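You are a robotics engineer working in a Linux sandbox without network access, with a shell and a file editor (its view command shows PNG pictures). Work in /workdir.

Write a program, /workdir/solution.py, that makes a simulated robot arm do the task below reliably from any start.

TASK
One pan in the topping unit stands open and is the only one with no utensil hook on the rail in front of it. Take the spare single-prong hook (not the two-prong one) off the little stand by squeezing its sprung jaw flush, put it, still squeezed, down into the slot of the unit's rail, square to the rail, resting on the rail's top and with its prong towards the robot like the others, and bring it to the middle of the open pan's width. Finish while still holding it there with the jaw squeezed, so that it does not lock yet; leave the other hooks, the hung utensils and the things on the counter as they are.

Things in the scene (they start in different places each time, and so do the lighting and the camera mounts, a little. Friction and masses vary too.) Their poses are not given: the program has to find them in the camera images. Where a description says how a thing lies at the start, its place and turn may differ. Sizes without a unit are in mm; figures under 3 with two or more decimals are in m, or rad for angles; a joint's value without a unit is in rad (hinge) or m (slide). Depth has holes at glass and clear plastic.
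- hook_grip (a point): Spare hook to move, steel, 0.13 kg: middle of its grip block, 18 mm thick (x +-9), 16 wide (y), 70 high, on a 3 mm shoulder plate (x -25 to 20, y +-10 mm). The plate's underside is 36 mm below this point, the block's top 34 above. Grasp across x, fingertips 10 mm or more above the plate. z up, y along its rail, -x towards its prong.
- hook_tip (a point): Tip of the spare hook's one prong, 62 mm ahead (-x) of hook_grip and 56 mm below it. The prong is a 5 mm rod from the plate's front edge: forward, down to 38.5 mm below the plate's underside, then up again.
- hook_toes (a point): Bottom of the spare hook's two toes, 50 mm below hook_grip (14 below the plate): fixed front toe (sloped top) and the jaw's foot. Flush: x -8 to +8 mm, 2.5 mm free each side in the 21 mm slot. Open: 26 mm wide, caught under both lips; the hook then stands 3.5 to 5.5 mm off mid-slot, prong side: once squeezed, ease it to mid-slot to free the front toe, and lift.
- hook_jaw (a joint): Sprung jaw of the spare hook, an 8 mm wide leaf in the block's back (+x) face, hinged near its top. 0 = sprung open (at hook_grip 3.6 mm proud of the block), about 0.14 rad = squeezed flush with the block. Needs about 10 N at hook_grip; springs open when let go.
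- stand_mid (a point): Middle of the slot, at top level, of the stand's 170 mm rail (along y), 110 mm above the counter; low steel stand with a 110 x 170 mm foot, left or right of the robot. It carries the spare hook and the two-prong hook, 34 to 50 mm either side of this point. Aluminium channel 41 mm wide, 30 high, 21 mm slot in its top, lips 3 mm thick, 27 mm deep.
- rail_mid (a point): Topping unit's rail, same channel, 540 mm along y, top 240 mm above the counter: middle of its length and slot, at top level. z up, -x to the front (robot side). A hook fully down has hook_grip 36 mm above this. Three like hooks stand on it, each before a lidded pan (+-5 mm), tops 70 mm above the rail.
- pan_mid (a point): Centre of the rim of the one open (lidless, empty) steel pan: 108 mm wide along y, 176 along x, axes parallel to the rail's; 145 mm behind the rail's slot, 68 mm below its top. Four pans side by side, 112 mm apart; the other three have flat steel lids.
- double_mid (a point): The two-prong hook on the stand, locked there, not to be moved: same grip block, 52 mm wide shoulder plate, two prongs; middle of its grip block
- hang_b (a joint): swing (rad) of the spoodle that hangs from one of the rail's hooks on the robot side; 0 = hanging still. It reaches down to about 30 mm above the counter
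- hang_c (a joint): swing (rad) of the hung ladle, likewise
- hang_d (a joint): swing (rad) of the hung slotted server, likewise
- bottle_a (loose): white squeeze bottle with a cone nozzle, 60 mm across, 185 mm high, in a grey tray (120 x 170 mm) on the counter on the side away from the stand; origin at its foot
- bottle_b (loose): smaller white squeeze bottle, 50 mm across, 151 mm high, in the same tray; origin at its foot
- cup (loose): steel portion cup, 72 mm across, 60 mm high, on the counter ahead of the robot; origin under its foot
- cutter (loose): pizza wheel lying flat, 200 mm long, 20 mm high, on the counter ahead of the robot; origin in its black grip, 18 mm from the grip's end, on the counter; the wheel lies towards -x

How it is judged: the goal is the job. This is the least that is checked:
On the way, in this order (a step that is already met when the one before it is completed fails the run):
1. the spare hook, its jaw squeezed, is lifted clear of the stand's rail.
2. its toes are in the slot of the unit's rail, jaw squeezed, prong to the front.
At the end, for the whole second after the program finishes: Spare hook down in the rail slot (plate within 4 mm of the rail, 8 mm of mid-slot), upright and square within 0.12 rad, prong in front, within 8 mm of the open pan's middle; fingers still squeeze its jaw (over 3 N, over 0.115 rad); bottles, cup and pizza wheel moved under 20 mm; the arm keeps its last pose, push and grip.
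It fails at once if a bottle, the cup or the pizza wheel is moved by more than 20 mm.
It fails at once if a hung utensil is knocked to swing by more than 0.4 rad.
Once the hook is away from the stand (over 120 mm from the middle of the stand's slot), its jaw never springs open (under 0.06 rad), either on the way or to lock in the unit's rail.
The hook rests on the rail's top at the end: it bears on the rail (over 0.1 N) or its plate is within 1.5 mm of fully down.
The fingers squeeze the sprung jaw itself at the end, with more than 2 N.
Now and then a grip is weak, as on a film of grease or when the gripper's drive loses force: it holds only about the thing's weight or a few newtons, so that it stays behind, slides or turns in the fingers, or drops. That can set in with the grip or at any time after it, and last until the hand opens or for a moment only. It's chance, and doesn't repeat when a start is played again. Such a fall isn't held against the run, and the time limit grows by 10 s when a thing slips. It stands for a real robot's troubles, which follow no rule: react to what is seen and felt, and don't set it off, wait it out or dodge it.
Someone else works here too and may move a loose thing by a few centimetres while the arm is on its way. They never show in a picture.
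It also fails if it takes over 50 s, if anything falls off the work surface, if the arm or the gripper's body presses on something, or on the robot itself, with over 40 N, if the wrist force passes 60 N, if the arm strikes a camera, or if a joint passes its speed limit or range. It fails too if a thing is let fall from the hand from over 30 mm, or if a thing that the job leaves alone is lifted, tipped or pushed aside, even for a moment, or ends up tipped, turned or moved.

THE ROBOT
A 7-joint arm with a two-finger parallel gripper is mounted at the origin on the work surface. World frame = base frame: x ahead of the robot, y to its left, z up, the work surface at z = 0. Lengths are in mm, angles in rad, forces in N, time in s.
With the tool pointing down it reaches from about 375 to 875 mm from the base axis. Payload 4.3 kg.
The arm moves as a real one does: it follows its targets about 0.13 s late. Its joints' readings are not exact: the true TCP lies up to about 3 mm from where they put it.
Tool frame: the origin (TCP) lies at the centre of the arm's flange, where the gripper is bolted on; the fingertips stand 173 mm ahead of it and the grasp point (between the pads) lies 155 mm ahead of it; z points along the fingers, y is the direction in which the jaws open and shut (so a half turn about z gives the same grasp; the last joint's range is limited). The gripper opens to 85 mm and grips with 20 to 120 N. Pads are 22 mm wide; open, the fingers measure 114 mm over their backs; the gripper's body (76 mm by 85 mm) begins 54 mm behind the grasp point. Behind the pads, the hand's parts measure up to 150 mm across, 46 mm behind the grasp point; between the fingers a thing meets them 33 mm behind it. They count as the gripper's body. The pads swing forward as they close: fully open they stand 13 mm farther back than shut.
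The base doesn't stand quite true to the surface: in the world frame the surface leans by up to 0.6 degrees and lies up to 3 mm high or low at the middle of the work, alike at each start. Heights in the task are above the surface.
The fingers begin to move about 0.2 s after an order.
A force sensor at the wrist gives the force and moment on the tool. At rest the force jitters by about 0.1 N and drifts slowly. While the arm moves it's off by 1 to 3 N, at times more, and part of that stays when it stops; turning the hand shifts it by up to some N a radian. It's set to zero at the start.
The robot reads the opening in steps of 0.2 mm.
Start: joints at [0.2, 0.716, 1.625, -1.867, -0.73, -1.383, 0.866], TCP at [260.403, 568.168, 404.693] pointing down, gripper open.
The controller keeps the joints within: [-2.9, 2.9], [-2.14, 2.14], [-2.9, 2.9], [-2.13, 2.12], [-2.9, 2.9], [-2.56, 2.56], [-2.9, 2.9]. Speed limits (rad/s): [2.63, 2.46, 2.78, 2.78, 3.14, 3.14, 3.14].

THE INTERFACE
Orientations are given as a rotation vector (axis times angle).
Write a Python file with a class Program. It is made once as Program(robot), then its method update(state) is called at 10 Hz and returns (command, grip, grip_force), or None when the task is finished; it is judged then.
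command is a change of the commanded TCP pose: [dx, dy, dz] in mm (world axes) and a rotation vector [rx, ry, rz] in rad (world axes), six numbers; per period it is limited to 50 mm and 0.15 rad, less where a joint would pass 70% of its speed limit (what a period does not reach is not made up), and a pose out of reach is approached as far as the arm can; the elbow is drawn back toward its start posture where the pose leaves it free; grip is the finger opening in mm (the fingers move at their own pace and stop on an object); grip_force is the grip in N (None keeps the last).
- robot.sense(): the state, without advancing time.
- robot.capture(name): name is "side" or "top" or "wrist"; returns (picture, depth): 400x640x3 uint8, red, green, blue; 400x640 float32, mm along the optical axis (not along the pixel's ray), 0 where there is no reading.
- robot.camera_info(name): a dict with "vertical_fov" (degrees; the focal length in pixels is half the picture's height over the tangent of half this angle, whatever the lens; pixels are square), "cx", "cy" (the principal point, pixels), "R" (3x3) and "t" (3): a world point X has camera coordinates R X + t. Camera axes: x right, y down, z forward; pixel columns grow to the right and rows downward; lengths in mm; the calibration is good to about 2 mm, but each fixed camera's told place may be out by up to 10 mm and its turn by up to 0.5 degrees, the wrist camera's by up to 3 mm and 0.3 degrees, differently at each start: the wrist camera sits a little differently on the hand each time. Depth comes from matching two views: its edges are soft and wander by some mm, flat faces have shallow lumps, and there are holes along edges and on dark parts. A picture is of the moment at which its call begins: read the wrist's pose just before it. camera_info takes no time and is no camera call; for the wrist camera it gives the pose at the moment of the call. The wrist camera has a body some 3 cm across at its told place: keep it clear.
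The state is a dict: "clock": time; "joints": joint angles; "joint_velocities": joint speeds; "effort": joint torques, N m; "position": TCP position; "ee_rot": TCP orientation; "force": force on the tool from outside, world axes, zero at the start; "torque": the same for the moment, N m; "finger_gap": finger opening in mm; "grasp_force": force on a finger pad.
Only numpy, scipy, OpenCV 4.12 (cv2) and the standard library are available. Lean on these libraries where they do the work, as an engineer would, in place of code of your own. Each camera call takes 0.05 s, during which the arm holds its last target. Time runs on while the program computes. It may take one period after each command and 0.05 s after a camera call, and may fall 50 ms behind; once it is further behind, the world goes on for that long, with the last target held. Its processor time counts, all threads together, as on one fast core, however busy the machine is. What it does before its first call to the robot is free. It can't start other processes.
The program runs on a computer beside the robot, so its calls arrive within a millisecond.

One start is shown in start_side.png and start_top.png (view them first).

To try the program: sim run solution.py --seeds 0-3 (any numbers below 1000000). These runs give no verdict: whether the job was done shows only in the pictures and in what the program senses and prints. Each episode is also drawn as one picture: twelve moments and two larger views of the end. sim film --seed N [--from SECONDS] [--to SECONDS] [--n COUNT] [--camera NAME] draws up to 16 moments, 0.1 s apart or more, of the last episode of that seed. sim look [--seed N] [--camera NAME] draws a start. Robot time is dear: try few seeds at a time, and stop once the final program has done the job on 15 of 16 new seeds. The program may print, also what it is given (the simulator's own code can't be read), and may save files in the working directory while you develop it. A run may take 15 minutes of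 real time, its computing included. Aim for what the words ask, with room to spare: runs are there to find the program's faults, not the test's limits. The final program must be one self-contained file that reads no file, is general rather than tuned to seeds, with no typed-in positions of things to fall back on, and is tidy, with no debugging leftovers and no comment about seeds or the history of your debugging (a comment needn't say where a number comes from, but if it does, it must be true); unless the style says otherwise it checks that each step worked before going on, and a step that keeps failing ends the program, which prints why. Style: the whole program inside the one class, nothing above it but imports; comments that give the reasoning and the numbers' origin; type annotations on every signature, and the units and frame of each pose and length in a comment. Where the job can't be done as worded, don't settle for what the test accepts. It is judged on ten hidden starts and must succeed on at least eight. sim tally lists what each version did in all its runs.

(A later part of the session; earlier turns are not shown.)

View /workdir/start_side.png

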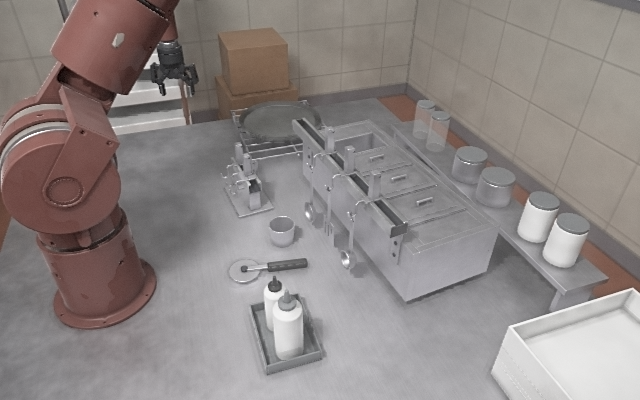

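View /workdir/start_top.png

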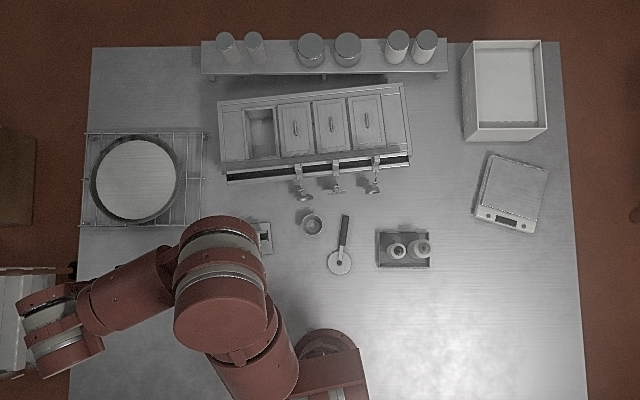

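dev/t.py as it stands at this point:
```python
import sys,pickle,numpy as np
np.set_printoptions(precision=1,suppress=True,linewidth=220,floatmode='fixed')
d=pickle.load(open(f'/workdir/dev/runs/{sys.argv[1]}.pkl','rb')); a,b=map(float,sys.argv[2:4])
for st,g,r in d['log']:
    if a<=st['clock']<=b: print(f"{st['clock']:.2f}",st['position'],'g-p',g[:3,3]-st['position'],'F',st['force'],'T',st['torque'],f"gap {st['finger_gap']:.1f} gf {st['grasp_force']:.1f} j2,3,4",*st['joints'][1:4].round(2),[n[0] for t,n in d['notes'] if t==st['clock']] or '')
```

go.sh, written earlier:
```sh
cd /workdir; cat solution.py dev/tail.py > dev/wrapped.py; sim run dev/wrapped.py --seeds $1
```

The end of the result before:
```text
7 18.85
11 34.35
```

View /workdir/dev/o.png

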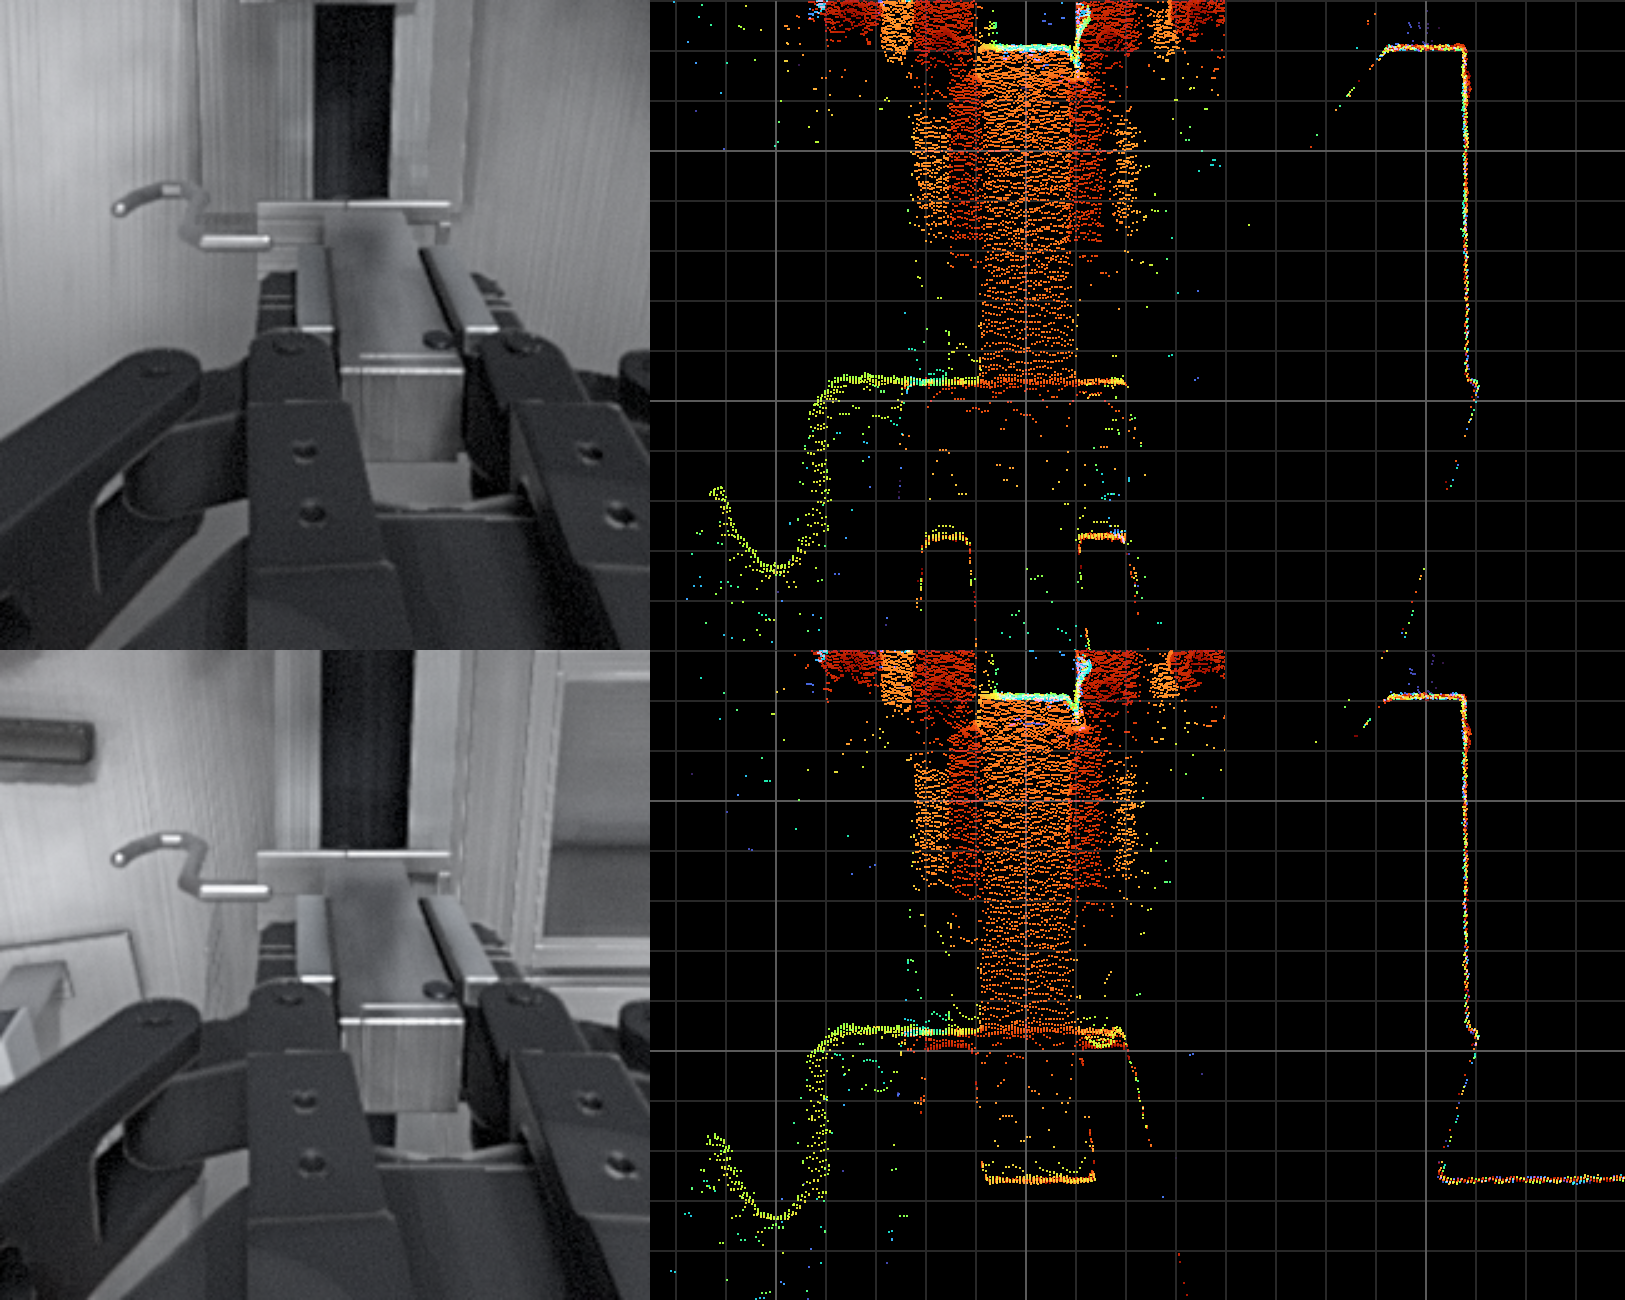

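```bash
cd /workdir; python3 - <<'E'
s=open('solution.py').read()
a=s.index("    # moving")
new='''    def find_hold(self, view: View) -> np.ndarray | None:
        seen = self.local(view["tool"], view["points"])
        profile = seen[(abs(seen[:, 1]) < 5) & (abs(seen[:, 0]) < 45) & (abs(seen[:, 2] - 168) < 47)][:, [0, 2]]
        if len(profile) < 300:
            return None
        leans = np.arange(-0.8, 0.8, 0.02)
        votes = np.array([np.histogram((profile - (0, 155)) @ (np.cos(lean), -np.sin(lean)), 60, (-30, 30))[0]
                          for lean in leans])
        best, offset = np.unravel_index((votes[:, 1:] + votes[:, :-1]).argmax(), (len(leans), 59))
        face = profile[abs((profile - (0, 155)) @ (np.cos(leans[best]), -np.sin(leans[best])) - offset + 29) < 1.5]
        if len(face) < 150 or np.ptp(face[:, 1]) < 25:
            return None
        lean = np.arctan(np.polyfit(face[:, 1], face[:, 0], 1)[0])
        out, down = np.array([np.cos(lean), -np.sin(lean)]), np.array([np.sin(lean), np.cos(lean)])
        side, start = np.median(face @ out), np.percentile(face @ down, 1)
        top = (profile @ down)[(abs(profile @ out - side + 8) < 5) & (abs(profile @ down - start) < 5)]
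        if len(top) < 30:
            return None
        hold = np.eye(4)
        hold[:3, :3] = Rotation.from_rotvec((0, lean, 0)).as_matrix()
        hold[[0, 2], 3] = (side - 8) * out + (np.median(top) + self.BLOCK_TOP) * down
        self.note("hold", hold[[0, 2], 3], lean)
        return hold @ self.DOWN

    # moving
    def steer(self, goal: np.ndarray, free: bool = False) -> np.ndarray:
        command = self.change(self.goals[-1], goal)
        if free:
            error = self.lag_error()
            stride = abs(self.change(self.goals[-3], self.goals[-1]))
            slack = 0.15 * np.repeat([stride[:3].max(), stride[3:].max()], 3) + np.repeat([2.5, 0.008], 3)
            command += 0.25 * (error - error.clip(-slack, slack))
        self.goals = self.goals[-2:] + [goal]
        return command

    def lag_error(self) -> np.ndarray:
        now = self.tcp(self.state)
        return 0.7 * self.change(now, self.goals[-2]) + 0.3 * self.change(now, self.goals[-3])

    def move(self, end: np.ndarray, speed: float, swing: bool = False) -> Steps:
        start = self.goals[-1]
        step = self.change(start, end)
        ends = np.array([start[:3, 3], end[:3, 3]])
        radius, bearing = np.hypot(ends[:, 0], ends[:, 1]), np.arctan2(ends[:, 1], ends[:, 0])
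        length = max(np.linalg.norm(step[:3]), swing * radius.max() * np.ptp(bearing))
        surge = 1500 if self.gap else 600
        seconds = np.pi / 2 * max(length / speed, np.linalg.norm(step[3:]) / 1.0, np.sqrt(2 * length / surge), 0.1)
        rest = self.state["force"]
        for share in (1 - np.cos(np.linspace(0, np.pi, int(np.ceil(seconds * 10)) + 1)[1:])) / 2:
            goal = np.eye(4)
            goal[:3, :3] = Rotation.from_rotvec(share * step[3:]).as_matrix() @ start[:3, :3]
            goal[:3, 3] = start[:3, 3] + share * step[:3]
            if swing:
                r, b = np.interp(share, (0, 1), radius), np.interp(share, (0, 1), bearing)
                goal[:2, 3] = r * np.cos(b), r * np.sin(b)
            for _ in range(30):
                yield self.steer(goal, True)
                if np.linalg.norm(self.state["force"] - rest) > 15:
                    raise self.Failed("the hand ran into something")
                if np.linalg.norm(self.lag_error()[:3]) < 15:
                    break
            else:
                raise self.Failed("the arm cannot follow its path")

    def settle(self, within: float = 1.0) -> Steps:
        errors = []
        for _ in range(50):
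            yield self.steer(self.goals[-1])
            errors.append(self.change(self.tcp(self.state), self.goals[-1]))
            misses = np.linalg.norm(np.array(errors[-2:]) * (1, 1, 1, 150, 150, 150), axis=1)
            if len(errors) > 1 and misses.max() < within:
                return
            if len(errors) > 3 and np.ptp(errors[-3:], axis=0).max() < 0.3:
                yield 0.8 * errors[-1]
                errors = []
        raise self.Failed("the arm does not reach its pose")

    def creep(self, end: np.ndarray, speed: float, rest: float, limit: float) -> Steps:
        start = self.goals[-1]
        step = end[:3, 3] - start[:3, 3]
        for share in np.linspace(0, 1, int(np.ceil(np.linalg.norm(step) / speed * 10)) + 1)[1:]:
            goal = end.copy()
            goal[:3, 3] = start[:3, 3] + share * step
            yield self.steer(goal)
            if (rest - self.state["force"][2]) * np.sign(step[2]) > limit:
                return False
        return True

    def wait(self, periods: int) -> Steps:
        for _ in range(periods):
            yield self.steer(self.goals[-1])

    def at_height(self, pose: np.ndarray, z: float) -> np.ndarray:
        return self.frame(z=z - pose[2, 3]) @ pose

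    def on_ring(self, pose: np.ndarray) -> np.ndarray:
        pose = self.at_height(pose, self.TRAVEL_Z)
        pose[:2, 3] *= self.RING / np.hypot(*pose[:2, 3])
        return pose

    def approach_stand(self, pose: np.ndarray) -> Steps:
        gate = pose.copy()
        gate[0, 3] -= 50
        gate[1, 3] = np.copysign(np.sqrt(self.RING ** 2 - gate[0, 3] ** 2), pose[1, 3])
        if np.linalg.norm(self.change(self.goals[-1], gate)[:2]) > 200:
            yield from self.move(self.on_ring(self.goals[-1]), 500)
            yield from self.move(self.on_ring(gate), 750, swing=True)
        yield from self.move(gate, 500)
        yield from self.move(pose, 220)
        yield from self.settle(3.0)

    # job
    def find_spare(self, stand: np.ndarray) -> Steps:
        for _ in range(3):
            view = self.look()
            channel = self.find_channel(view, stand, self.STAND_TOP)
            if channel is None:
                return None
            blocks = self.find_blocks(view, channel)
            widths = [self.plate_width(view, channel, block) for block in blocks]
            self.note("blocks", blocks, widths)
            if not blocks:
                return None
            stand = channel @ self.frame(y=np.mean([block[1] for block in blocks]))
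            if len(blocks) == 2 and 12 < min(widths) < 28 and max(widths) > 36:
                x, y = blocks[int(np.argmin(widths))]
                return channel @ self.frame(y=y), x
            yield from self.move(self.above(stand, 0, -35, 295), 150)
            yield from self.settle(2.0)
        return None

    def job(self) -> Steps:
        self.goals = [self.tcp(self.state)] * 3
        self.calibrate()
        rail, stands = self.survey()
        self.gap = 50.0
        yield from self.approach_stand(self.above(stands[0], 0, -30, 305))
        seat, off = yield from self.find_spare(stands[0])
        yield from self.move(self.above(seat, -2, 0, 262), 150)
        yield from self.settle(2.0)
        blocks = self.find_blocks(self.look(), seat)
        block = min(blocks, key=lambda b: abs(b[1]))
        seat = seat @ self.frame(block[0] - off, block[1])
        yield from self.move(self.above(seat, -2, 0, self.PLATE_DEPTH), 80)
        yield from self.settle()
        rest = self.state["force"][2]
        self.note("close")
        self.gap, self.squeeze = 0.0, 25.0
        yield from self.wait(6)
        self.note("ease", self.state["finger_gap"])
        free = ((yield from self.creep(self.above(seat, -0.3, 0, self.PLATE_DEPTH + 2), 6, rest, 12))
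                and (yield from self.creep(self.above(seat, -0.3, 0, self.PLATE_DEPTH + 14), 10, rest, 12)))
        self.note("free", free)
        yield from self.move(self.above(seat, 0, 0, self.PLATE_DEPTH + 24), 50)
        self.find_hold(self.look())
        self.squeeze = 60.0
        yield from self.move(self.at_height(self.goals[-1], self.TRAVEL_Z), 300)
        self.find_hold(self.look())
        over = self.at_height(rail @ self.DOWN, self.TRAVEL_Z)
        yield from self.move(self.on_ring(self.goals[-1]), 400)
        self.find_hold(self.look())
        yield from self.move(self.on_ring(over), 400, swing=True)
        self.find_hold(self.look())
        yield from self.move(over, 300)
        yield from self.move(self.above(rail, 0, 0, self.PLATE_DEPTH + 45), 200)
        yield from self.settle(3.0)
        view = self.look()
        hold = self.find_hold(view)
        if hold is None:
            raise self.Failed("lost")
        rail = self.find_channel(view, rail, self.RAIL_TOP)
        rail = rail @ self.frame(y=self.find_pan(view, rail))
        place = lambda z: rail @ self.frame(z=z) @ np.linalg.inv(hold)
        self.squeeze = 25.0
        yield from self.move(place(21), 100)
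        yield from self.settle(1.5)
        view = self.look()
        hold = self.find_hold(view)
        rail = self.find_channel(view, rail, self.RAIL_TOP)
        self.note("insert")
        rest = self.state["force"][2]
        for z, speed in ((11, 7), (2, 12), (-4, 1.5)):
            if not (yield from self.creep(place(z), speed, rest, 2.0)):
                break
        self.note("down", self.local(rail, (self.tcp(self.state) @ hold)[:3, 3]))
        calm = 0
        for _ in range(30):
            push = self.state["force"][2] - rest
            calm = calm + 1 if 2 < push < 15 else 0
            if calm == 5:
                break
            yield self.steer(self.frame(z=0.0 if calm else np.clip(0.012 * (push - 7), -0.1, 0.3)) @ self.goals[-1])
        view = self.look()
        hold = self.find_hold(view)
        rail = self.find_channel(view, rail, self.RAIL_TOP)
        self.note("end", self.local(rail, (view["tool"] @ hold)[:3, 3]), push, self.find_pan(view, rail))
'''
open('solution.py','w').write(s[:a]+new)
E
sh dev/go.sh 2-9 | grep -v -e calib -e stands -e drawn
```

```text
seed 2: ran (31.9 s)
  peaks (forces smoothed over 0.04 s; joint_speed as a share of its limit): {'wrist_N': 11.68, 'joint_speed': 0.36}
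  printed:
    key 502431
    11.8 channel [ 393.59 -300.85  107.2 ] 0.05 59 0.274 [9.03 9.29]
    11.8 blocks [array([ -4.89, -45.25]), array([-4.75, 33.26])] [20.0, 51.0]
    15.8 close
    16.4 ease 17.628
    18.1 free True
    18.4 hold [ -0.56 198.14] 0.013
    20.0 hold [ -0.57 198.29] 0.013
    21.1 hold [ -0.57 198.31] 0.014
    22.9 hold [ -0.58 198.31] 0.013
    24.9 hold [ -0.47 198.22] 0.016
    24.9 channel [ 564.13 -108.74  238.8 ] -0.088 112 0.194 [9.67 9.36]
    24.9 pan 3.75 85.5
    26.4 hold [ -0.46 198.28] 0.015
    26.4 channel [ 564.6  -105.01  238.89] -0.087 98 0.201 [9.63 9.67]
    26.4 insert
    30.1 down [-0.69  0.14 -0.27]
    30.6 hold [ -0.5  198.27] 0.015
    30.6 channel [ 564.61 -105.01  238.95] -0.086 92 0.164 [9.79 9.78]
    30.6 pan -0.75 84.5
    30.6 end [-0.25  0.48 -0.32] 5.603 -0.75
seed 3: ran (23.8 s)
  peaks (forces smoothed over 0.04 s; joint_speed as a share of its limit): {'wrist_N': 7.65, 'joint_speed': 0.77}
  printed:
    key 492689
    4.5 channel [355.25 298.09 111.28] 0.144 67 0.28 [9.32 9.63]
    4.5 blocks [array([ -4.57, -33.6 ]), array([-4.38, 55.58])] [18.0, 51.0]
    7.5 close
    8.2 ease 17.628
    9.8 free True
    10.2 hold [ -0.48 198.86] 0.015
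    11.8 hold [ -0.54 198.9 ] 0.013
    13.2 hold [ -0.53 198.97] 0.013
    15.0 hold [ -0.55 198.97] 0.012
    17.1 hold [ -0.59 198.93] 0.013
    17.1 channel [545.69  61.65 241.1 ] 0.01 113 0.239 [9.71 9.69]
    17.1 pan 8.0 85.0
    18.2 hold [ -0.51 198.92] 0.014
    18.2 channel [545.94  69.65 241.17] 0.013 98 0.177 [9.6  9.59]
    18.2 insert
    22.1 down [ 0.4   0.29 -0.28]
    22.4 hold [ -0.54 198.93] 0.014
    22.4 channel [545.98  69.66 241.19] 0.013 92 0.156 [9.59 9.65]
    22.4 pan -0.5 85.0
    22.4 end [ 0.45  0.32 -0.33] 8.594 -0.5
seed 4: ran (30.9 s)
  peaks (forces smoothed over 0.04 s; joint_speed as a share of its limit): {'wrist_N': 8.42, 'joint_speed': 0.62}
  printed:
    key 500242
    11.8 channel [ 386.26 -267.69  104.74] 0.107 63 0.284 [9.19 9.86]
    11.8 blocks [array([ -4.61, -49.71]), array([-4.18, 41.22])] [18.0, 50.0]
    14.8 close
    15.4 ease 17.628
    17.1 free True
    17.6 hold [  1.25 198.54] 0.018
    19.1 hold [  1.13 198.64] 0.017
    20.4 hold [  1.16 198.68] 0.017
    22.3 hold [  1.06 198.72] 0.015
    24.1 hold [  1.2  198.68] 0.018
    24.1 channel [614.4  -41.64 237.14] -0.086 112 0.237 [9.83 9.55]
    24.1 pan 2.0 86.0
    25.4 hold [  1.24 198.7 ] 0.019
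    25.4 channel [614.99 -39.68 237.26] -0.081 102 0.178 [9.48 9.7 ]
    25.4 insert
    29.1 down [ 0.67 -0.5  -0.09]
    29.6 hold [  1.18 198.68] 0.017
    29.6 channel [614.79 -39.66 237.39] -0.087 95 0.141 [9.69 9.73]
    29.6 pan 0.0 85.0
    29.6 end [ 0.88 -0.58 -0.24] 7.129 0.0
seed 5: ran (31.7 s)
  peaks (forces smoothed over 0.04 s; joint_speed as a share of its limit): {'wrist_N': 5.77, 'joint_speed': 0.56}
  printed:
    key 474595
    11.9 channel [ 385.87 -289.41  106.1 ] -0.117 66 0.297 [9.02 9.38]
    11.9 blocks [array([ -4.92, -35.21]), array([-4.43, 35.23])] [18.0, 51.0]
    15.3 close
    15.9 ease 17.628
    17.6 free True
    18.1 hold [ -0.07 198.89] 0.009
    19.6 hold [ -0.03 198.96] 0.01
    20.9 hold [  0.24 199.03] 0.017
    23.5 hold [  0.22 199.  ] 0.016
    24.9 hold [  0.18 199.  ] 0.016
    24.9 channel [629.23 170.24 239.42] -0.048 96 0.235 [9.55 9.32]
    24.9 pan -6.75 85.5
    26.0 hold [  0.08 198.97] 0.014
    26.0 channel [628.97 163.5  239.48] -0.047 93 0.187 [9.52 9.34]
    26.0 insert
    29.9 down [ 0.22  0.54 -0.27]
    30.4 hold [  0.29 198.97] 0.018
    30.4 channel [628.95 163.5  239.56] -0.048 87 0.17 [9.56 9.59]
    30.4 pan 0.25 85.5
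    30.4 end [ 0.25  0.71 -0.38] 6.846 0.25
seed 6: ran (24.2 s)
  peaks (forces smoothed over 0.04 s; joint_speed as a share of its limit): {'wrist_N': 14.23, 'joint_speed': 0.77}
  printed:
    key 492867
    4.2 channel [352.17 311.12 111.35] -0.134 63 0.218 [9.59 9.48]
    4.2 blocks [array([ -4.71, -40.11]), array([-4.03, 33.55])] [19.0, 50.0]
    7.2 close
    7.8 ease 17.628
    9.4 free True
    9.8 hold [ -0.39 198.34] 0.013
    11.4 hold [ -0.43 198.39] 0.011
    12.8 hold [ -0.28 198.46] 0.013
    14.9 hold [ -0.42 198.45] 0.012
    17.1 hold [ -0.43 198.43] 0.012
    17.1 channel [560.64 -27.77 241.04] -0.028 115 0.172 [9.71 9.5 ]
    17.1 pan 8.0 86.0
    18.5 hold [ -0.33 198.43] 0.013
    18.5 channel [561.   -19.77 241.21] -0.027 100 0.185 [9.53 9.49]
    18.5 insert
    22.1 down [ 0.61  0.18 -0.02]
    22.9 hold [ -0.33 198.35] 0.013
    22.9 channel [560.96 -19.77 241.27] -0.029 93 0.142 [9.76 9.74]
    22.9 pan 0.25 85.5
    22.9 end [ 0.71  0.16 -0.07] 14.944 0.25
seed 7: ran (23.6 s)
  peaks (forces smoothed over 0.04 s; joint_speed as a share of its limit): {'wrist_N': 7.83, 'joint_speed': 0.77}
  printed:
    key 473959
    4.5 channel [395.39 234.63 110.16] -0.298 65 0.195 [10.1   9.55]
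    4.5 blocks [array([ -4.46, -31.28]), array([-4.68, 46.94])] [19.0, 50.0]
    7.3 close
    8.0 ease 17.628
    9.7 free True
    10.1 hold [  0.3  198.15] 0.013
    11.6 hold [  0.42 198.22] 0.015
    13.1 hold [  0.29 198.28] 0.013
    15.1 hold [  0.33 198.29] 0.013
    16.9 hold [  0.32 198.28] 0.013
    16.9 channel [ 593.82 -126.11  239.72] -0.053 109 0.224 [9.67 9.48]
    16.9 pan 7.75 85.5
    18.2 hold [  0.26 198.3 ] 0.013
    18.2 channel [ 594.28 -118.37  239.83] -0.054 94 0.226 [9.75 9.75]
    18.2 insert
    21.9 down [-0.11 -0.13 -0.08]
    22.2 hold [  0.39 198.27] 0.015
    22.2 channel [ 594.26 -118.37  239.97] -0.054 88 0.158 [9.7  9.59]
    22.2 pan 0.25 84.5
    22.2 end [-0.08 -0.01 -0.21] 7.648 0.25
seed 8: ran (31.9 s)
  peaks (forces smoothed over 0.04 s; joint_speed as a share of its limit): {'wrist_N': 3.32, 'joint_speed': 0.32}
  printed:
    key 517619
    10.8 channel [ 406.07 -359.6   109.05] 0.126 61 0.253 [8.93 9.48]
    10.8 blocks [array([ -5.09, -41.5 ]), array([-5.05, 44.28])] [19.0, 49.0]
    14.2 close
    14.8 ease 17.628
    16.6 free True
    16.9 hold [ -0.67 198.83] 0.01
    18.5 hold [ -0.72 198.82] 0.01
    19.4 hold [ -0.63 198.83] 0.012
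    21.7 hold [ -0.56 198.87] 0.013
    23.8 hold [ -0.64 198.85] 0.012
    23.8 channel [580.59  22.84 241.08] 0.055 110 0.18 [9.55 9.67]
    23.8 pan 8.0 85.0
    25.2 hold [ -0.6  198.86] 0.013
    25.2 channel [580.02  30.83 241.07] 0.053 95 0.173 [9.33 9.48]
    25.2 insert
    29.4 down [ 0.76  0.51 -0.56]
    30.6 hold [ -0.21 198.2 ] 0.024
    30.6 channel [579.83  30.82 241.08] 0.051 88 0.149 [9.61 9.79]
    30.6 pan 0.5 84.0
    30.6 end [ 0.64  1.21 -0.43] 2.605 0.5
seed 9: ran (31.9 s)
  peaks (forces smoothed over 0.04 s; joint_speed as a share of its limit): {'wrist_N': 13.61, 'joint_speed': 0.45}
  printed:
    key 485011
    12.2 channel [ 379.9  -308.39  107.83] 0.273 58 0.238 [9.03 9.07]
    12.2 blocks [array([ -4.63, -38.9 ]), array([-4.71, 38.8 ])] [19.0, 50.0]
    15.7 close
    16.2 ease 17.628
    17.9 free True
    18.4 hold [  0.63 198.61] 0.018
    19.9 hold [  0.54 198.6 ] 0.017
    21.1 hold [  0.52 198.76] 0.017
    23.5 hold [  0.52 198.69] 0.017
    25.4 hold [  0.39 198.67] 0.014
    25.4 channel [611.46 110.35 240.89] 0.051 93 0.218 [9.55 9.31]
    25.4 pan -6.75 85.5
    26.2 hold [  0.58 198.7 ] 0.019
    26.2 channel [611.99 103.62 241.03] 0.052 96 0.154 [9.57 9.65]
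    26.2 insert
    30.1 down [-0.06  0.17 -0.22]
    30.6 hold [  0.59 198.72] 0.018
    30.6 channel [611.96 103.62 241.18] 0.052 88 0.131 [9.59 9.55]
    30.6 pan -0.25 85.5
    30.6 end [ 0.02  0.16 -0.39] 8.243 -0.25
8 run
```

```bash
cd /workdir; python3 dev/t.py 517619 14.2 32 | awk 'NR%4==1 || $1>28.8' | cut -c1-175; echo; python3 dev/t.py 485011 7 16 | awk 'NR%2==1' | cut -c1-175
```

```text
14.25 [ 410.0 -400.8  307.1] g-p [-0.6 -0.4 -0.1] F [ 2.7 -0.6 -0.2] T [-0.0 -0.0  0.0] gap 50.1 gf 0.0 j2,3,4 0.73 1.5 -2.12 ['close']
14.65 [ 410.0 -400.8  307.2] g-p [-0.7 -0.4 -0.1] F [ 1.3 -0.9  3.6] T [-0.0  0.1  0.1] gap 21.7 gf 5.0 j2,3,4 0.73 1.5 -2.12 
15.05 [ 410.0 -400.8  307.1] g-p [ 0.3 -0.2  1.1] F [ 3.0 -0.6 -0.2] T [-0.0 -0.1  0.0] gap 17.8 gf 17.6 j2,3,4 0.73 1.5 -2.12 
15.45 [ 410.0 -400.9  307.6] g-p [ 1.0 -0.1  3.4] F [ 2.5 -0.6 -1.0] T [-0.0 -0.0  0.0] gap 17.8 gf 17.2 j2,3,4 0.72 1.5 -2.12 
15.85 [ 412.4 -399.8  312.8] g-p [-1.4 -1.2  2.2] F [ 3.1 -1.5 -1.1] T [-0.0 -0.0  0.0] gap 17.8 gf 17.2 j2,3,4 0.72 1.51 -2.11 
16.25 [ 411.8 -400.4  316.8] g-p [-0.7 -0.6  2.3] F [ 2.6 -0.9 -1.1] T [-0.0 -0.0  0.0] gap 17.8 gf 17.2 j2,3,4 0.71 1.52 -2.11 
16.65 [ 411.4 -400.7  320.8] g-p [-0.3 -0.2  5.2] F [ 2.8 -0.5 -1.8] T [ 0.0 -0.0  0.1] gap 17.8 gf 17.2 j2,3,4 0.71 1.53 -2.1 
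17.10 [ 412.1 -400.9  332.0] g-p [-0.8 -0.0  9.6] F [ 2.8 -0.3 -0.5] T [-0.0 -0.0  0.0] gap 17.8 gf 17.2 j2,3,4 0.69 1.55 -2.09 
17.50 [ 412.0 -400.3  367.5] g-p [-0.6 -0.6 47.8] F [ 1.9 -3.2 -2.3] T [ 0.0 -0.0  0.1] gap 17.8 gf 17.2 j2,3,4 0.64 1.61 -2.05 
17.90 [ 412.0 -400.2  460.4] g-p [-0.7 -0.8 53.6] F [-1.1 -0.6 -1.8] T [-0.0 -0.0  0.0] gap 17.8 gf 17.2 j2,3,4 0.52 1.74 -1.93 
18.30 [ 412.4 -399.8  549.2] g-p [-1.1 -1.1 23.1] F [ 3.4 -1.1  0.4] T [ 0.0 -0.0  0.1] gap 17.8 gf 17.2 j2,3,4 0.44 1.84 -1.77 
18.75 [ 412.3 -400.7  575.3] g-p [ 14.3 -15.1  -0.3] F [ 2.3 -0.3 -1.5] T [0.1 0.0 0.0] gap 17.8 gf 17.2 j2,3,4 0.43 1.86 -1.71 
19.15 [ 443.8 -433.2  574.6] g-p [ 21.7 -20.5   0.4] F [ 2.2 -0.9 -1.3] T [-0.0 -0.0  0.0] gap 17.8 gf 17.2 j2,3,4 0.53 1.74 -1.58 
19.60 [ 473.7 -459.9  574.2] g-p [6.4 7.0 0.8] F [ 2.6 -0.2 -0.8] T [-0.0 -0.0  0.0] gap 17.8 gf 17.2 j2,3,4 0.62 1.66 -1.45 
20.00 [ 497.1 -433.5  574.8] g-p [35.2 43.3  0.2] F [ 2.9 -0.8 -0.9] T [-0.0  0.0  0.0] gap 17.8 gf 17.2 j2,3,4 0.61 1.65 -1.45 
20.40 [ 562.8 -343.8  574.8] g-p [38.6 72.0  0.2] F [ 2.4 -3.2  0.1] T [-0.0 -0.0  0.0] gap 17.8 gf 17.3 j2,3,4 0.6 1.63 -1.45 
20.80 [ 625.4 -209.4  574.9] g-p [21.7 79.4  0.1] F [ 2.3 -1.4 -2.9] T [ 0.0 -0.0  0.0] gap 17.8 gf 17.3 j2,3,4 0.59 1.61 -1.44 
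21.20 [655.5 -72.9 575.0] g-p [ 4.3 56.2  0.0] F [ 4.0 -1.2 -0.5] T [ 0.0 -0.0  0.0] gap 17.8 gf 17.2 j2,3,4 0.58 1.59 -1.44 
21.60 [659.6  13.6 575.1] g-p [-0.1 12.2 -0.1] F [ 0.7 -0.3 -1.8] T [ 0.1 -0.0  0.0] gap 17.8 gf 17.2 j2,3,4 0.58 1.59 -1.44 
22.05 [654.3  26.2 575.7] g-p [-29.8  -1.7  -0.7] F [ 4.5 -1.1 -2.0] T [ 0.0 -0.1  0.0] gap 17.8 gf 17.2 j2,3,4 0.57 1.6 -1.46 
22.45 [600.3  23.8 576.0] g-p [-22.9  -1.2  -1.0] F [ 3.2 -0.1 -1.6] T [0.0 0.0 0.0] gap 17.8 gf 17.2 j2,3,4 0.44 1.71 -1.63 
22.85 [575.1  22.3 574.2] g-p [ -0.4   0.2 -22.2] F [ 2.4 -0.6 -1.1] T [-0.0 -0.0  0.0] gap 17.8 gf 17.2 j2,3,4 0.38 1.79 -1.7 
23.25 [574.7  22.9 523.6] g-p [  0.1  -0.4 -29.8] F [ 1.8  1.0 -0.6] T [-0.0 -0.0  0.0] gap 17.8 gf 17.2 j2,3,4 0.43 1.77 -1.81 
23.65 [574.9  22.8 483.1] g-p [-0.1 -0.3 -0.1] F [ 2.4 -0.5 -1.4] T [ 0.0 -0.0  0.0] gap 17.8 gf 17.2 j2,3,4 0.48 1.74 -1.88 
24.10 [577.1  26.1 478.7] g-p [  2.4   6.6 -15.7] F [ 1.9 -1.6 -0.4] T [ 0.0 -0.0  0.0] gap 17.8 gf 17.2 j2,3,4 0.49 1.73 -1.89 
24.50 [580.2  34.5 459.6] g-p [-0.3 -0.8  1.3] F [ 2.1 -0.3 -1.0] T [ 0.0 -0.0  0.0] gap 17.8 gf 17.2 j2,3,4 0.52 1.7 -1.91 
24.90 [580.8  35.3 461.4] g-p [-0.8 -1.6 -0.5] F [ 2.4 -0.9 -0.8] T [ 0.0 -0.0  0.0] gap 17.8 gf 17.2 j2,3,4 0.52 1.71 -1.91 
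25.35 [580.7  34.1 461.0] g-p [-0.7 -0.3 -1.4] F [ 2.5 -0.7 -1.0] T [ 0.0 -0.0  0.0] gap 17.8 gf 17.2 j2,3,4 0.53 1.71 -1.91 
25.75 [580.3  32.9 458.2] g-p [-0.4  0.9 -1.3] F [ 2.1 -0.8 -1.0] T [ 0.0 -0.0  0.0] gap 17.8 gf 17.2 j2,3,4 0.53 1.71 -1.91 
26.15 [580.1  32.3 455.7] g-p [-0.2  1.6 -1.5] F [ 2.0 -0.6 -0.9] T [ 0.0 -0.0  0.0] gap 17.8 gf 17.2 j2,3,4 0.54 1.72 -1.92 
26.55 [580.2  34.0 453.1] g-p [-0.3 -0.1 -1.5] F [ 2.1 -0.7 -1.1] T [ 0.0 -0.0  0.0] gap 17.8 gf 17.2 j2,3,4 0.54 1.72 -1.92 
26.95 [580.3  34.4 450.3] g-p [-0.4 -0.5 -2.7] F [ 2.2 -0.7 -0.8] T [ 0.0 -0.0  0.0] gap 17.8 gf 17.2 j2,3,4 0.55 1.72 -1.93 
27.35 [580.2  35.2 446.1] g-p [-0.4 -1.3 -3.1] F [ 2.7 -0.4 -1.0] T [ 0.0 -0.0  0.1] gap 17.8 gf 17.2 j2,3,4 0.56 1.71 -1.93 
27.75 [580.2  34.2 441.7] g-p [-0.3 -0.3 -0.2] F [ 2.1 -0.4 -1.1] T [0.0 0.0 0.0] gap 17.8 gf 17.2 j2,3,4 0.56 1.71 -1.94 
28.15 [580.4  33.9 441.0] g-p [-0.5  0.0 -0.2] F [ 1.8 -0.6 -1.0] T [0.0 0.0 0.0] gap 17.8 gf 17.2 j2,3,4 0.57 1.71 -1.94 
28.55 [580.4  33.5 440.2] g-p [-0.6  0.4  0.0] F [ 2.2 -0.7 -0.9] T [ 0.0 -0.0  0.0] gap 17.8 gf 17.2 j2,3,4 0.57 1.71 -1.94 
28.85 [580.2  34.3 440.0] g-p [-0.4 -0.4 -0.1] F [ 2.2 -0.6 -1.1] T [0.0 0.0 0.0] gap 17.8 gf 17.2 j2,3,4 0.57 1.71 -1.94 
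28.95 [580.3  34.3 439.9] g-p [-0.4 -0.4 -0.2] F [ 2.3 -0.7 -1.1] T [ 0.0 -0.0  0.0] gap 17.8 gf 17.2 j2,3,4 0.57 1.71 -1.94 
29.05 [580.4  34.3 439.8] g-p [-0.5 -0.4 -0.3] F [ 2.4 -1.1 -1.1] T [ 0.0 -0.0  0.0] gap 17.8 gf 17.2 j2,3,4 0.57 1.71 -1.94 
29.15 [580.5  34.3 439.8] g-p [-0.6 -0.4 -0.4] F [ 2.3 -0.7 -1.0] T [ 0.0 -0.0  0.0] gap 17.8 gf 17.2 j2,3,4 0.57 1.71 -1.94 
29.25 [580.4  34.4 439.6] g-p [-0.6 -0.4 -0.4] F [ 2.1 -1.0 -1.0] T [ 0.0 -0.0  0.0] gap 17.8 gf 17.2 j2,3,4 0.57 1.71 -1.94 
29.35 [580.3  34.4 439.3] g-p [-0.5 -0.5 -0.1] F [ 2.7 -1.0  1.3] T [-0.1 -0.1  0.0] gap 17.8 gf 17.3 j2,3,4 0.57 1.71 -1.94 ['down']
29.45 [580.3  34.4 439.2] g-p [-0.5 -0.5 -0.0] F [ 1.8 -1.3  1.6] T [-0.1  0.0  0.0] gap 17.8 gf 17.2 j2,3,4 0.57 1.71 -1.94 
29.55 [580.4  34.4 439.2] g-p [-0.5 -0.5  0.0] F [ 1.7 -1.2  1.6] T [-0.1  0.0  0.0] gap 17.8 gf 17.2 j2,3,4 0.57 1.71 -1.94 
29.65 [580.4  34.6 439.2] g-p [-0.6 -0.6  0.0] F [ 2.1 -1.2  1.0] T [-0.0  0.0  0.0] gap 17.8 gf 17.2 j2,3,4 0.57 1.71 -1.94 
29.75 [580.5  34.7 439.2] g-p [-0.6 -0.8 -0.1] F [ 1.9 -1.0 -0.1] T [-0.0  0.0  0.0] gap 17.8 gf 17.1 j2,3,4 0.57 1.71 -1.94 
29.85 [580.5  34.8 439.2] g-p [-0.6 -0.9 -0.1] F [ 1.9 -1.1 -0.0] T [-0.0  0.0  0.0] gap 17.8 gf 17.2 j2,3,4 0.57 1.72 -1.94 
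29.95 [580.5  34.8 439.2] g-p [-0.6 -0.8 -0.2] F [ 2.1 -0.6  0.1] T [ 0.0 -0.0  0.0] gap 17.8 gf 17.2 j2,3,4 0.57 1.72 -1.94 
30.05 [580.4  34.7 439.2] g-p [-0.6 -0.7 -0.3] F [ 2.3 -0.7  0.3] T [ 0.0 -0.1  0.0] gap 17.8 gf 17.2 j2,3,4 0.57 1.72 -1.94 
30.15 [580.4  34.6 439.1] g-p [-0.5 -0.7 -0.1] F [ 2.9 -0.8  1.3] T [-0.0 -0.1  0.0] gap 17.8 gf 17.2 j2,3,4 0.57 1.72 -1.95 
30.25 [580.2  34.7 438.8] g-p [-0.3 -0.8  0.1] F [ 2.9 -1.0  1.6] T [ 0.0 -0.2  0.0] gap 17.8 gf 17.1 j2,3,4 0.57 1.72 -1.95 
30.35 [580.2  34.7 438.8] g-p [-0.3 -0.8  0.1] F [ 2.8 -0.9  1.9] T [-0.0 -0.2  0.0] gap 17.8 gf 17.1 j2,3,4 0.57 1.72 -1.95 
30.45 [580.2  34.7 438.8] g-p [-0.3 -0.8  0.1] F [ 2.6 -0.9  1.5] T [-0.0 -0.1  0.0] gap 17.8 gf 17.1 j2,3,4 0.58 1.72 -1.95 
30.55 [580.2  34.8 438.8] g-p [-0.3 -0.9  0.1] F [ 2.6 -1.1  1.5] T [-0.1 -0.1  0.0] gap 17.8 gf 17.1 j2,3,4 0.58 1.72 -1.95 ['hold', 'channel', 'pan', 'end']

7.05 [ 551.6 -360.9  574.1] g-p [-10.4 -17.0   0.9] F [ 0.3  2.1 -0.2] T [ 0.0 -0.0 -0.0] gap 50.1 gf 0.0 j2,3,4 0.69 1.79 -1.47 
7.25 [ 549.2 -365.1  573.5] g-p [ -8.0 -12.7   1.5] F [-0.1  1.4 -1.2] T [ 0.0 -0.0 -0.0] gap 50.1 gf 0.0 j2,3,4 0.68 1.78 -1.47 
7.45 [ 543.5 -376.1  575.5] g-p [-69.2 -82.8  -0.5] F [1.3 3.5 1.2] T [ 0.1 -0.1 -0.0] gap 50.1 gf 0.0 j2,3,4 0.68 1.77 -1.46 
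7.65 [ 494.8 -438.0  577.0] g-p [-81.7 -76.7  -2.0] F [-0.5  0.9  0.7] T [-0.0 -0.0 -0.0] gap 50.1 gf 0.0 j2,3,4 0.68 1.78 -1.46 
7.85 [ 427.5 -504.2  577.6] g-p [-60.4 -44.3  -2.6] F [ 1.0  2.3 -3.4] T [-0.1  0.0 -0.0] gap 50.1 gf 0.0 j2,3,4 0.7 1.8 -1.46 
8.05 [ 378.4 -541.0  577.2] g-p [-35.9 -23.2  -2.2] F [ 1.2  2.1 -0.7] T [-0.0  0.0 -0.0] gap 50.1 gf 0.0 j2,3,4 0.7 1.82 -1.46 
8.25 [ 350.5 -559.0  577.1] g-p [-11.1  -7.0  -8.2] F [0.6 0.5 1.0] T [-0.0  0.1 -0.0] gap 50.1 gf 0.0 j2,3,4 0.7 1.82 -1.47 
8.45 [ 345.8 -560.5  571.6] g-p [ -6.5  -5.5 -46.0] F [-0.6  1.2 -0.8] T [-0.0  0.0 -0.0] gap 50.1 gf 0.0 j2,3,4 0.7 1.81 -1.48 
8.65 [ 347.8 -557.8  536.2] g-p [ -8.5  -8.3 -71.8] F [-0.6  2.9 -0.4] T [-0.0 -0.0 -0.0] gap 50.1 gf 0.0 j2,3,4 0.71 1.78 -1.56 
8.85 [ 345.3 -558.8  475.0] g-p [ -6.0  -7.2 -53.9] F [ 0.8  0.6 -0.9] T [ 0.0 -0.0 -0.0] gap 50.1 gf 0.0 j2,3,4 0.76 1.74 -1.67 
9.05 [ 341.3 -560.4  425.6] g-p [ -1.6  -3.8 -10.6] F [-0.6  1.0 -3.0] T [-0.0  0.0 -0.0] gap 50.1 gf 0.0 j2,3,4 0.81 1.69 -1.75 
9.25 [ 344.1 -559.6  415.1] g-p [-1.0 10.7 -0.1] F [-0.4  1.2 -0.2] T [-0.0 -0.0 -0.0] gap 50.1 gf 0.0 j2,3,4 0.81 1.67 -1.76 
9.45 [ 348.0 -547.6  415.1] g-p [ 1.2 27.0 -0.1] F [-1.8  0.5 -1.6] T [-0.0  0.0 -0.0] gap 50.1 gf 0.0 j2,3,4 0.79 1.67 -1.79 
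9.65 [ 355.3 -517.9  415.3] g-p [ 2.2 35.0 -0.3] F [-0.9  1.7 -0.2] T [-0.0 -0.0 -0.0] gap 50.1 gf 0.0 j2,3,4 0.76 1.7 -1.85 
9.85 [ 362.6 -481.8  415.5] g-p [ 4.0 40.9 -0.5] F [ 0.8 -0.2  1.0] T [-0.0 -0.0 -0.0] gap 50.1 gf 0.0 j2,3,4 0.71 1.73 -1.93 
10.05 [ 371.3 -440.2  415.4] g-p [ 4.1 39.8 -0.4] F [-1.4  1.8  0.6] T [-0.0 -0.0 -0.0] gap 50.1 gf 0.0 j2,3,4 0.66 1.78 -2.0 
10.25 [ 379.4 -399.7  415.3] g-p [ 3.4 32.9 -0.3] F [ 0.5  2.6 -0.8] T [-0.0 -0.0 -0.0] gap 50.1 gf 0.0 j2,3,4 0.61 1.83 -2.07 
10.45 [ 385.9 -366.5  414.9] g-p [ 1.8 21.8  0.1] F [-1.2  1.8 -0.7] T [-0.0  0.0 -0.0] gap 50.1 gf 0.0 j2,3,4 0.55 1.85 -2.12 
10.65 [ 392.1 -342.4  415.1] g-p [-2.7  5.5 -0.1] F [ 0.4  1.7 -2.3] T [ 0.0 -0.0 -0.0] gap 50.1 gf 0.0 j2,3,4 0.39 1.72 -2.13 
10.85 [ 393.1 -332.6  418.5] g-p [-3.7 -4.3 -3.5] F [0.2 1.2 1.2] T [ 0.0 -0.0 -0.0] gap 50.1 gf 0.0 j2,3,4 0.3 1.63 -2.13 
11.05 [ 394.4 -331.5  414.4] g-p [-5.1 -5.3  0.6] F [-0.7  2.2 -0.6] T [-0.0 -0.0 -0.0] gap 50.1 gf 0.0 j2,3,4 0.32 1.63 -2.13 
11.25 [ 394.5 -331.6  413.6] g-p [-5.1 -5.3  1.4] F [-0.1  1.6 -0.3] T [-0.0 -0.0 -0.0] gap 50.1 gf 0.0 j2,3,4 0.32 1.63 -2.13 
11.45 [ 394.0 -331.8  414.5] g-p [-4.7 -5.0  0.5] F [-0.2  1.5  0.1] T [-0.0 -0.0 -0.0] gap 50.1 gf 0.0 j2,3,4 0.32 1.63 -2.13 
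11.65 [ 393.5 -332.2  414.8] g-p [-4.2 -4.7  0.2] F [-0.4  1.6 -0.2] T [-0.0 -0.0 -0.0] gap 50.1 gf 0.0 j2,3,4 0.32 1.63 -2.13 
11.85 [ 393.4 -332.3  414.8] g-p [-4.1 -4.6  0.2] F [-0.3  1.8  0.0] T [ 0.0 -0.0 -0.0] gap 50.1 gf 0.0 j2,3,4 0.32 1.63 -2.13 
12.05 [ 389.8 -336.3  414.8] g-p [-0.5 -0.6  0.2] F [-0.5  1.0 -0.1] T [-0.0  0.0 -0.0] gap 50.1 gf 0.0 j2,3,4 0.31 1.62 -2.13 
12.30 [ 389.3 -337.0  414.7] g-p [ -0.3  -3.2 -15.3] F [-0.2  1.9  0.4] T [-0.0  0.0 -0.0] gap 50.1 gf 0.0 j2,3,4 0.31 1.62 -2.13 
12.50 [ 388.6 -340.5  402.7] g-p [ -0.1  -5.0 -28.6] F [ 0.2  2.3 -0.4] T [ 0.0 -0.0 -0.0] gap 50.1 gf 0.0 j2,3,4 0.31 1.5 -2.13 
12.70 [ 384.8 -346.5  378.8] g-p [ 3.6  0.1 -9.0] F [-0.2  1.5 -0.7] T [-0.0  0.0 -0.0] gap 50.1 gf 0.0 j2,3,4 0.32 1.28 -2.13 
12.90 [ 387.6 -345.3  369.7] g-p [ 0.9 -1.1  0.1] F [-1.1  0.9  0.1] T [-0.0  0.0 -0.0] gap 50.1 gf 0.0 j2,3,4 0.34 1.23 -2.13 
13.10 [ 390.4 -345.1  371.0] g-p [-1.9 -1.3 -1.2] F [-0.5  1.9 -0.2] T [-0.0 -0.0 -0.0] gap 50.1 gf 0.0 j2,3,4 0.34 1.24 -2.12 
13.30 [ 390.3 -345.4  371.1] g-p [-1.8 -1.0 -1.2] F [-0.4  1.5 -0.1] T [-0.0 -0.0 -0.0] gap 50.1 gf 0.0 j2,3,4 0.34 1.24 -2.12 
13.50 [ 389.5 -346.0  370.5] g-p [-1.1 -0.3 -0.7] F [-0.3  1.5 -0.6] T [-0.0 -0.0 -0.0] gap 50.1 gf 0.0 j2,3,4 0.34 1.23 -2.12 
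13.75 [ 389.1 -346.5  370.2] g-p [-0.7  0.1 -4.0] F [ 0.1  1.8 -0.3] T [ 0.0 -0.0 -0.0] gap 50.1 gf 0.0 j2,3,4 0.34 1.23 -2.12 
13.95 [ 388.7 -347.2  367.4] g-p [ -0.3   0.8 -11.4] F [-0.2  1.7  0.8] T [-0.0  0.0 -0.0] gap 50.1 gf 0.0 j2,3,4 0.34 1.21 -2.12 
14.15 [ 388.8 -346.8  357.7] g-p [ -0.3   0.4 -16.0] F [-0.4  1.9  0.5] T [-0.0  0.0 -0.0] gap 50.1 gf 0.0 j2,3,4 0.35 1.14 -2.12 
14.35 [ 388.8 -346.5  343.8] g-p [ -0.4   0.0 -17.3] F [ 0.4  1.9 -0.2] T [-0.0 -0.0 -0.0] gap 50.1 gf 0.0 j2,3,4 0.37 1.05 -2.12 
14.55 [ 388.7 -346.3  328.3] g-p [ -0.2  -0.2 -14.4] F [1.0 2.2 0.2] T [-0.0 -0.0 -0.0] gap 50.1 gf 0.0 j2,3,4 0.39 0.96 -2.12 
14.75 [ 388.7 -346.0  315.0] g-p [-0.2 -0.5 -8.2] F [-0.2  1.2 -0.3] T [-0.0  0.0 -0.0] gap 50.1 gf 0.0 j2,3,4 0.41 0.89 -2.12 
14.95 [ 389.5 -345.8  307.5] g-p [-1.0 -0.7 -1.7] F [ 0.3  1.7 -0.2] T [-0.0 -0.0 -0.0] gap 50.1 gf 0.0 j2,3,4 0.43 0.86 -2.12 
15.15 [ 389.9 -346.0  306.4] g-p [-1.4 -0.5 -0.6] F [0.0 1.8 0.2] T [-0.0 -0.0 -0.0] gap 50.1 gf 0.0 j2,3,4 0.43 0.85 -2.12 
15.35 [ 390.0 -346.0  306.4] g-p [-1.5 -0.5 -0.6] F [-0.3  1.8 -0.1] T [-0.0 -0.0 -0.0] gap 50.1 gf 0.0 j2,3,4 0.43 0.85 -2.12 
15.55 [ 388.9 -346.8  306.1] g-p [-0.4  0.3 -0.3] F [-0.4  1.9 -0.2] T [-0.0 -0.0 -0.0] gap 50.1 gf 0.0 j2,3,4 0.43 0.85 -2.12 
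15.75 [ 388.1 -347.2  305.9] g-p [ 0.4  0.7 -0.0] F [-0.1  1.7  0.0] T [-0.0  0.0 -0.0] gap 50.1 gf 0.0 j2,3,4 0.43 0.84 -2.12 
15.95 [ 388.2 -347.1  305.9] g-p [ 0.3  0.6 -0.0] F [-0.2  1.9 -0.3] T [-0.0  0.0 -0.0] gap 36.8 gf 0.0 j2,3,4 0.43 0.84 -2.12
```

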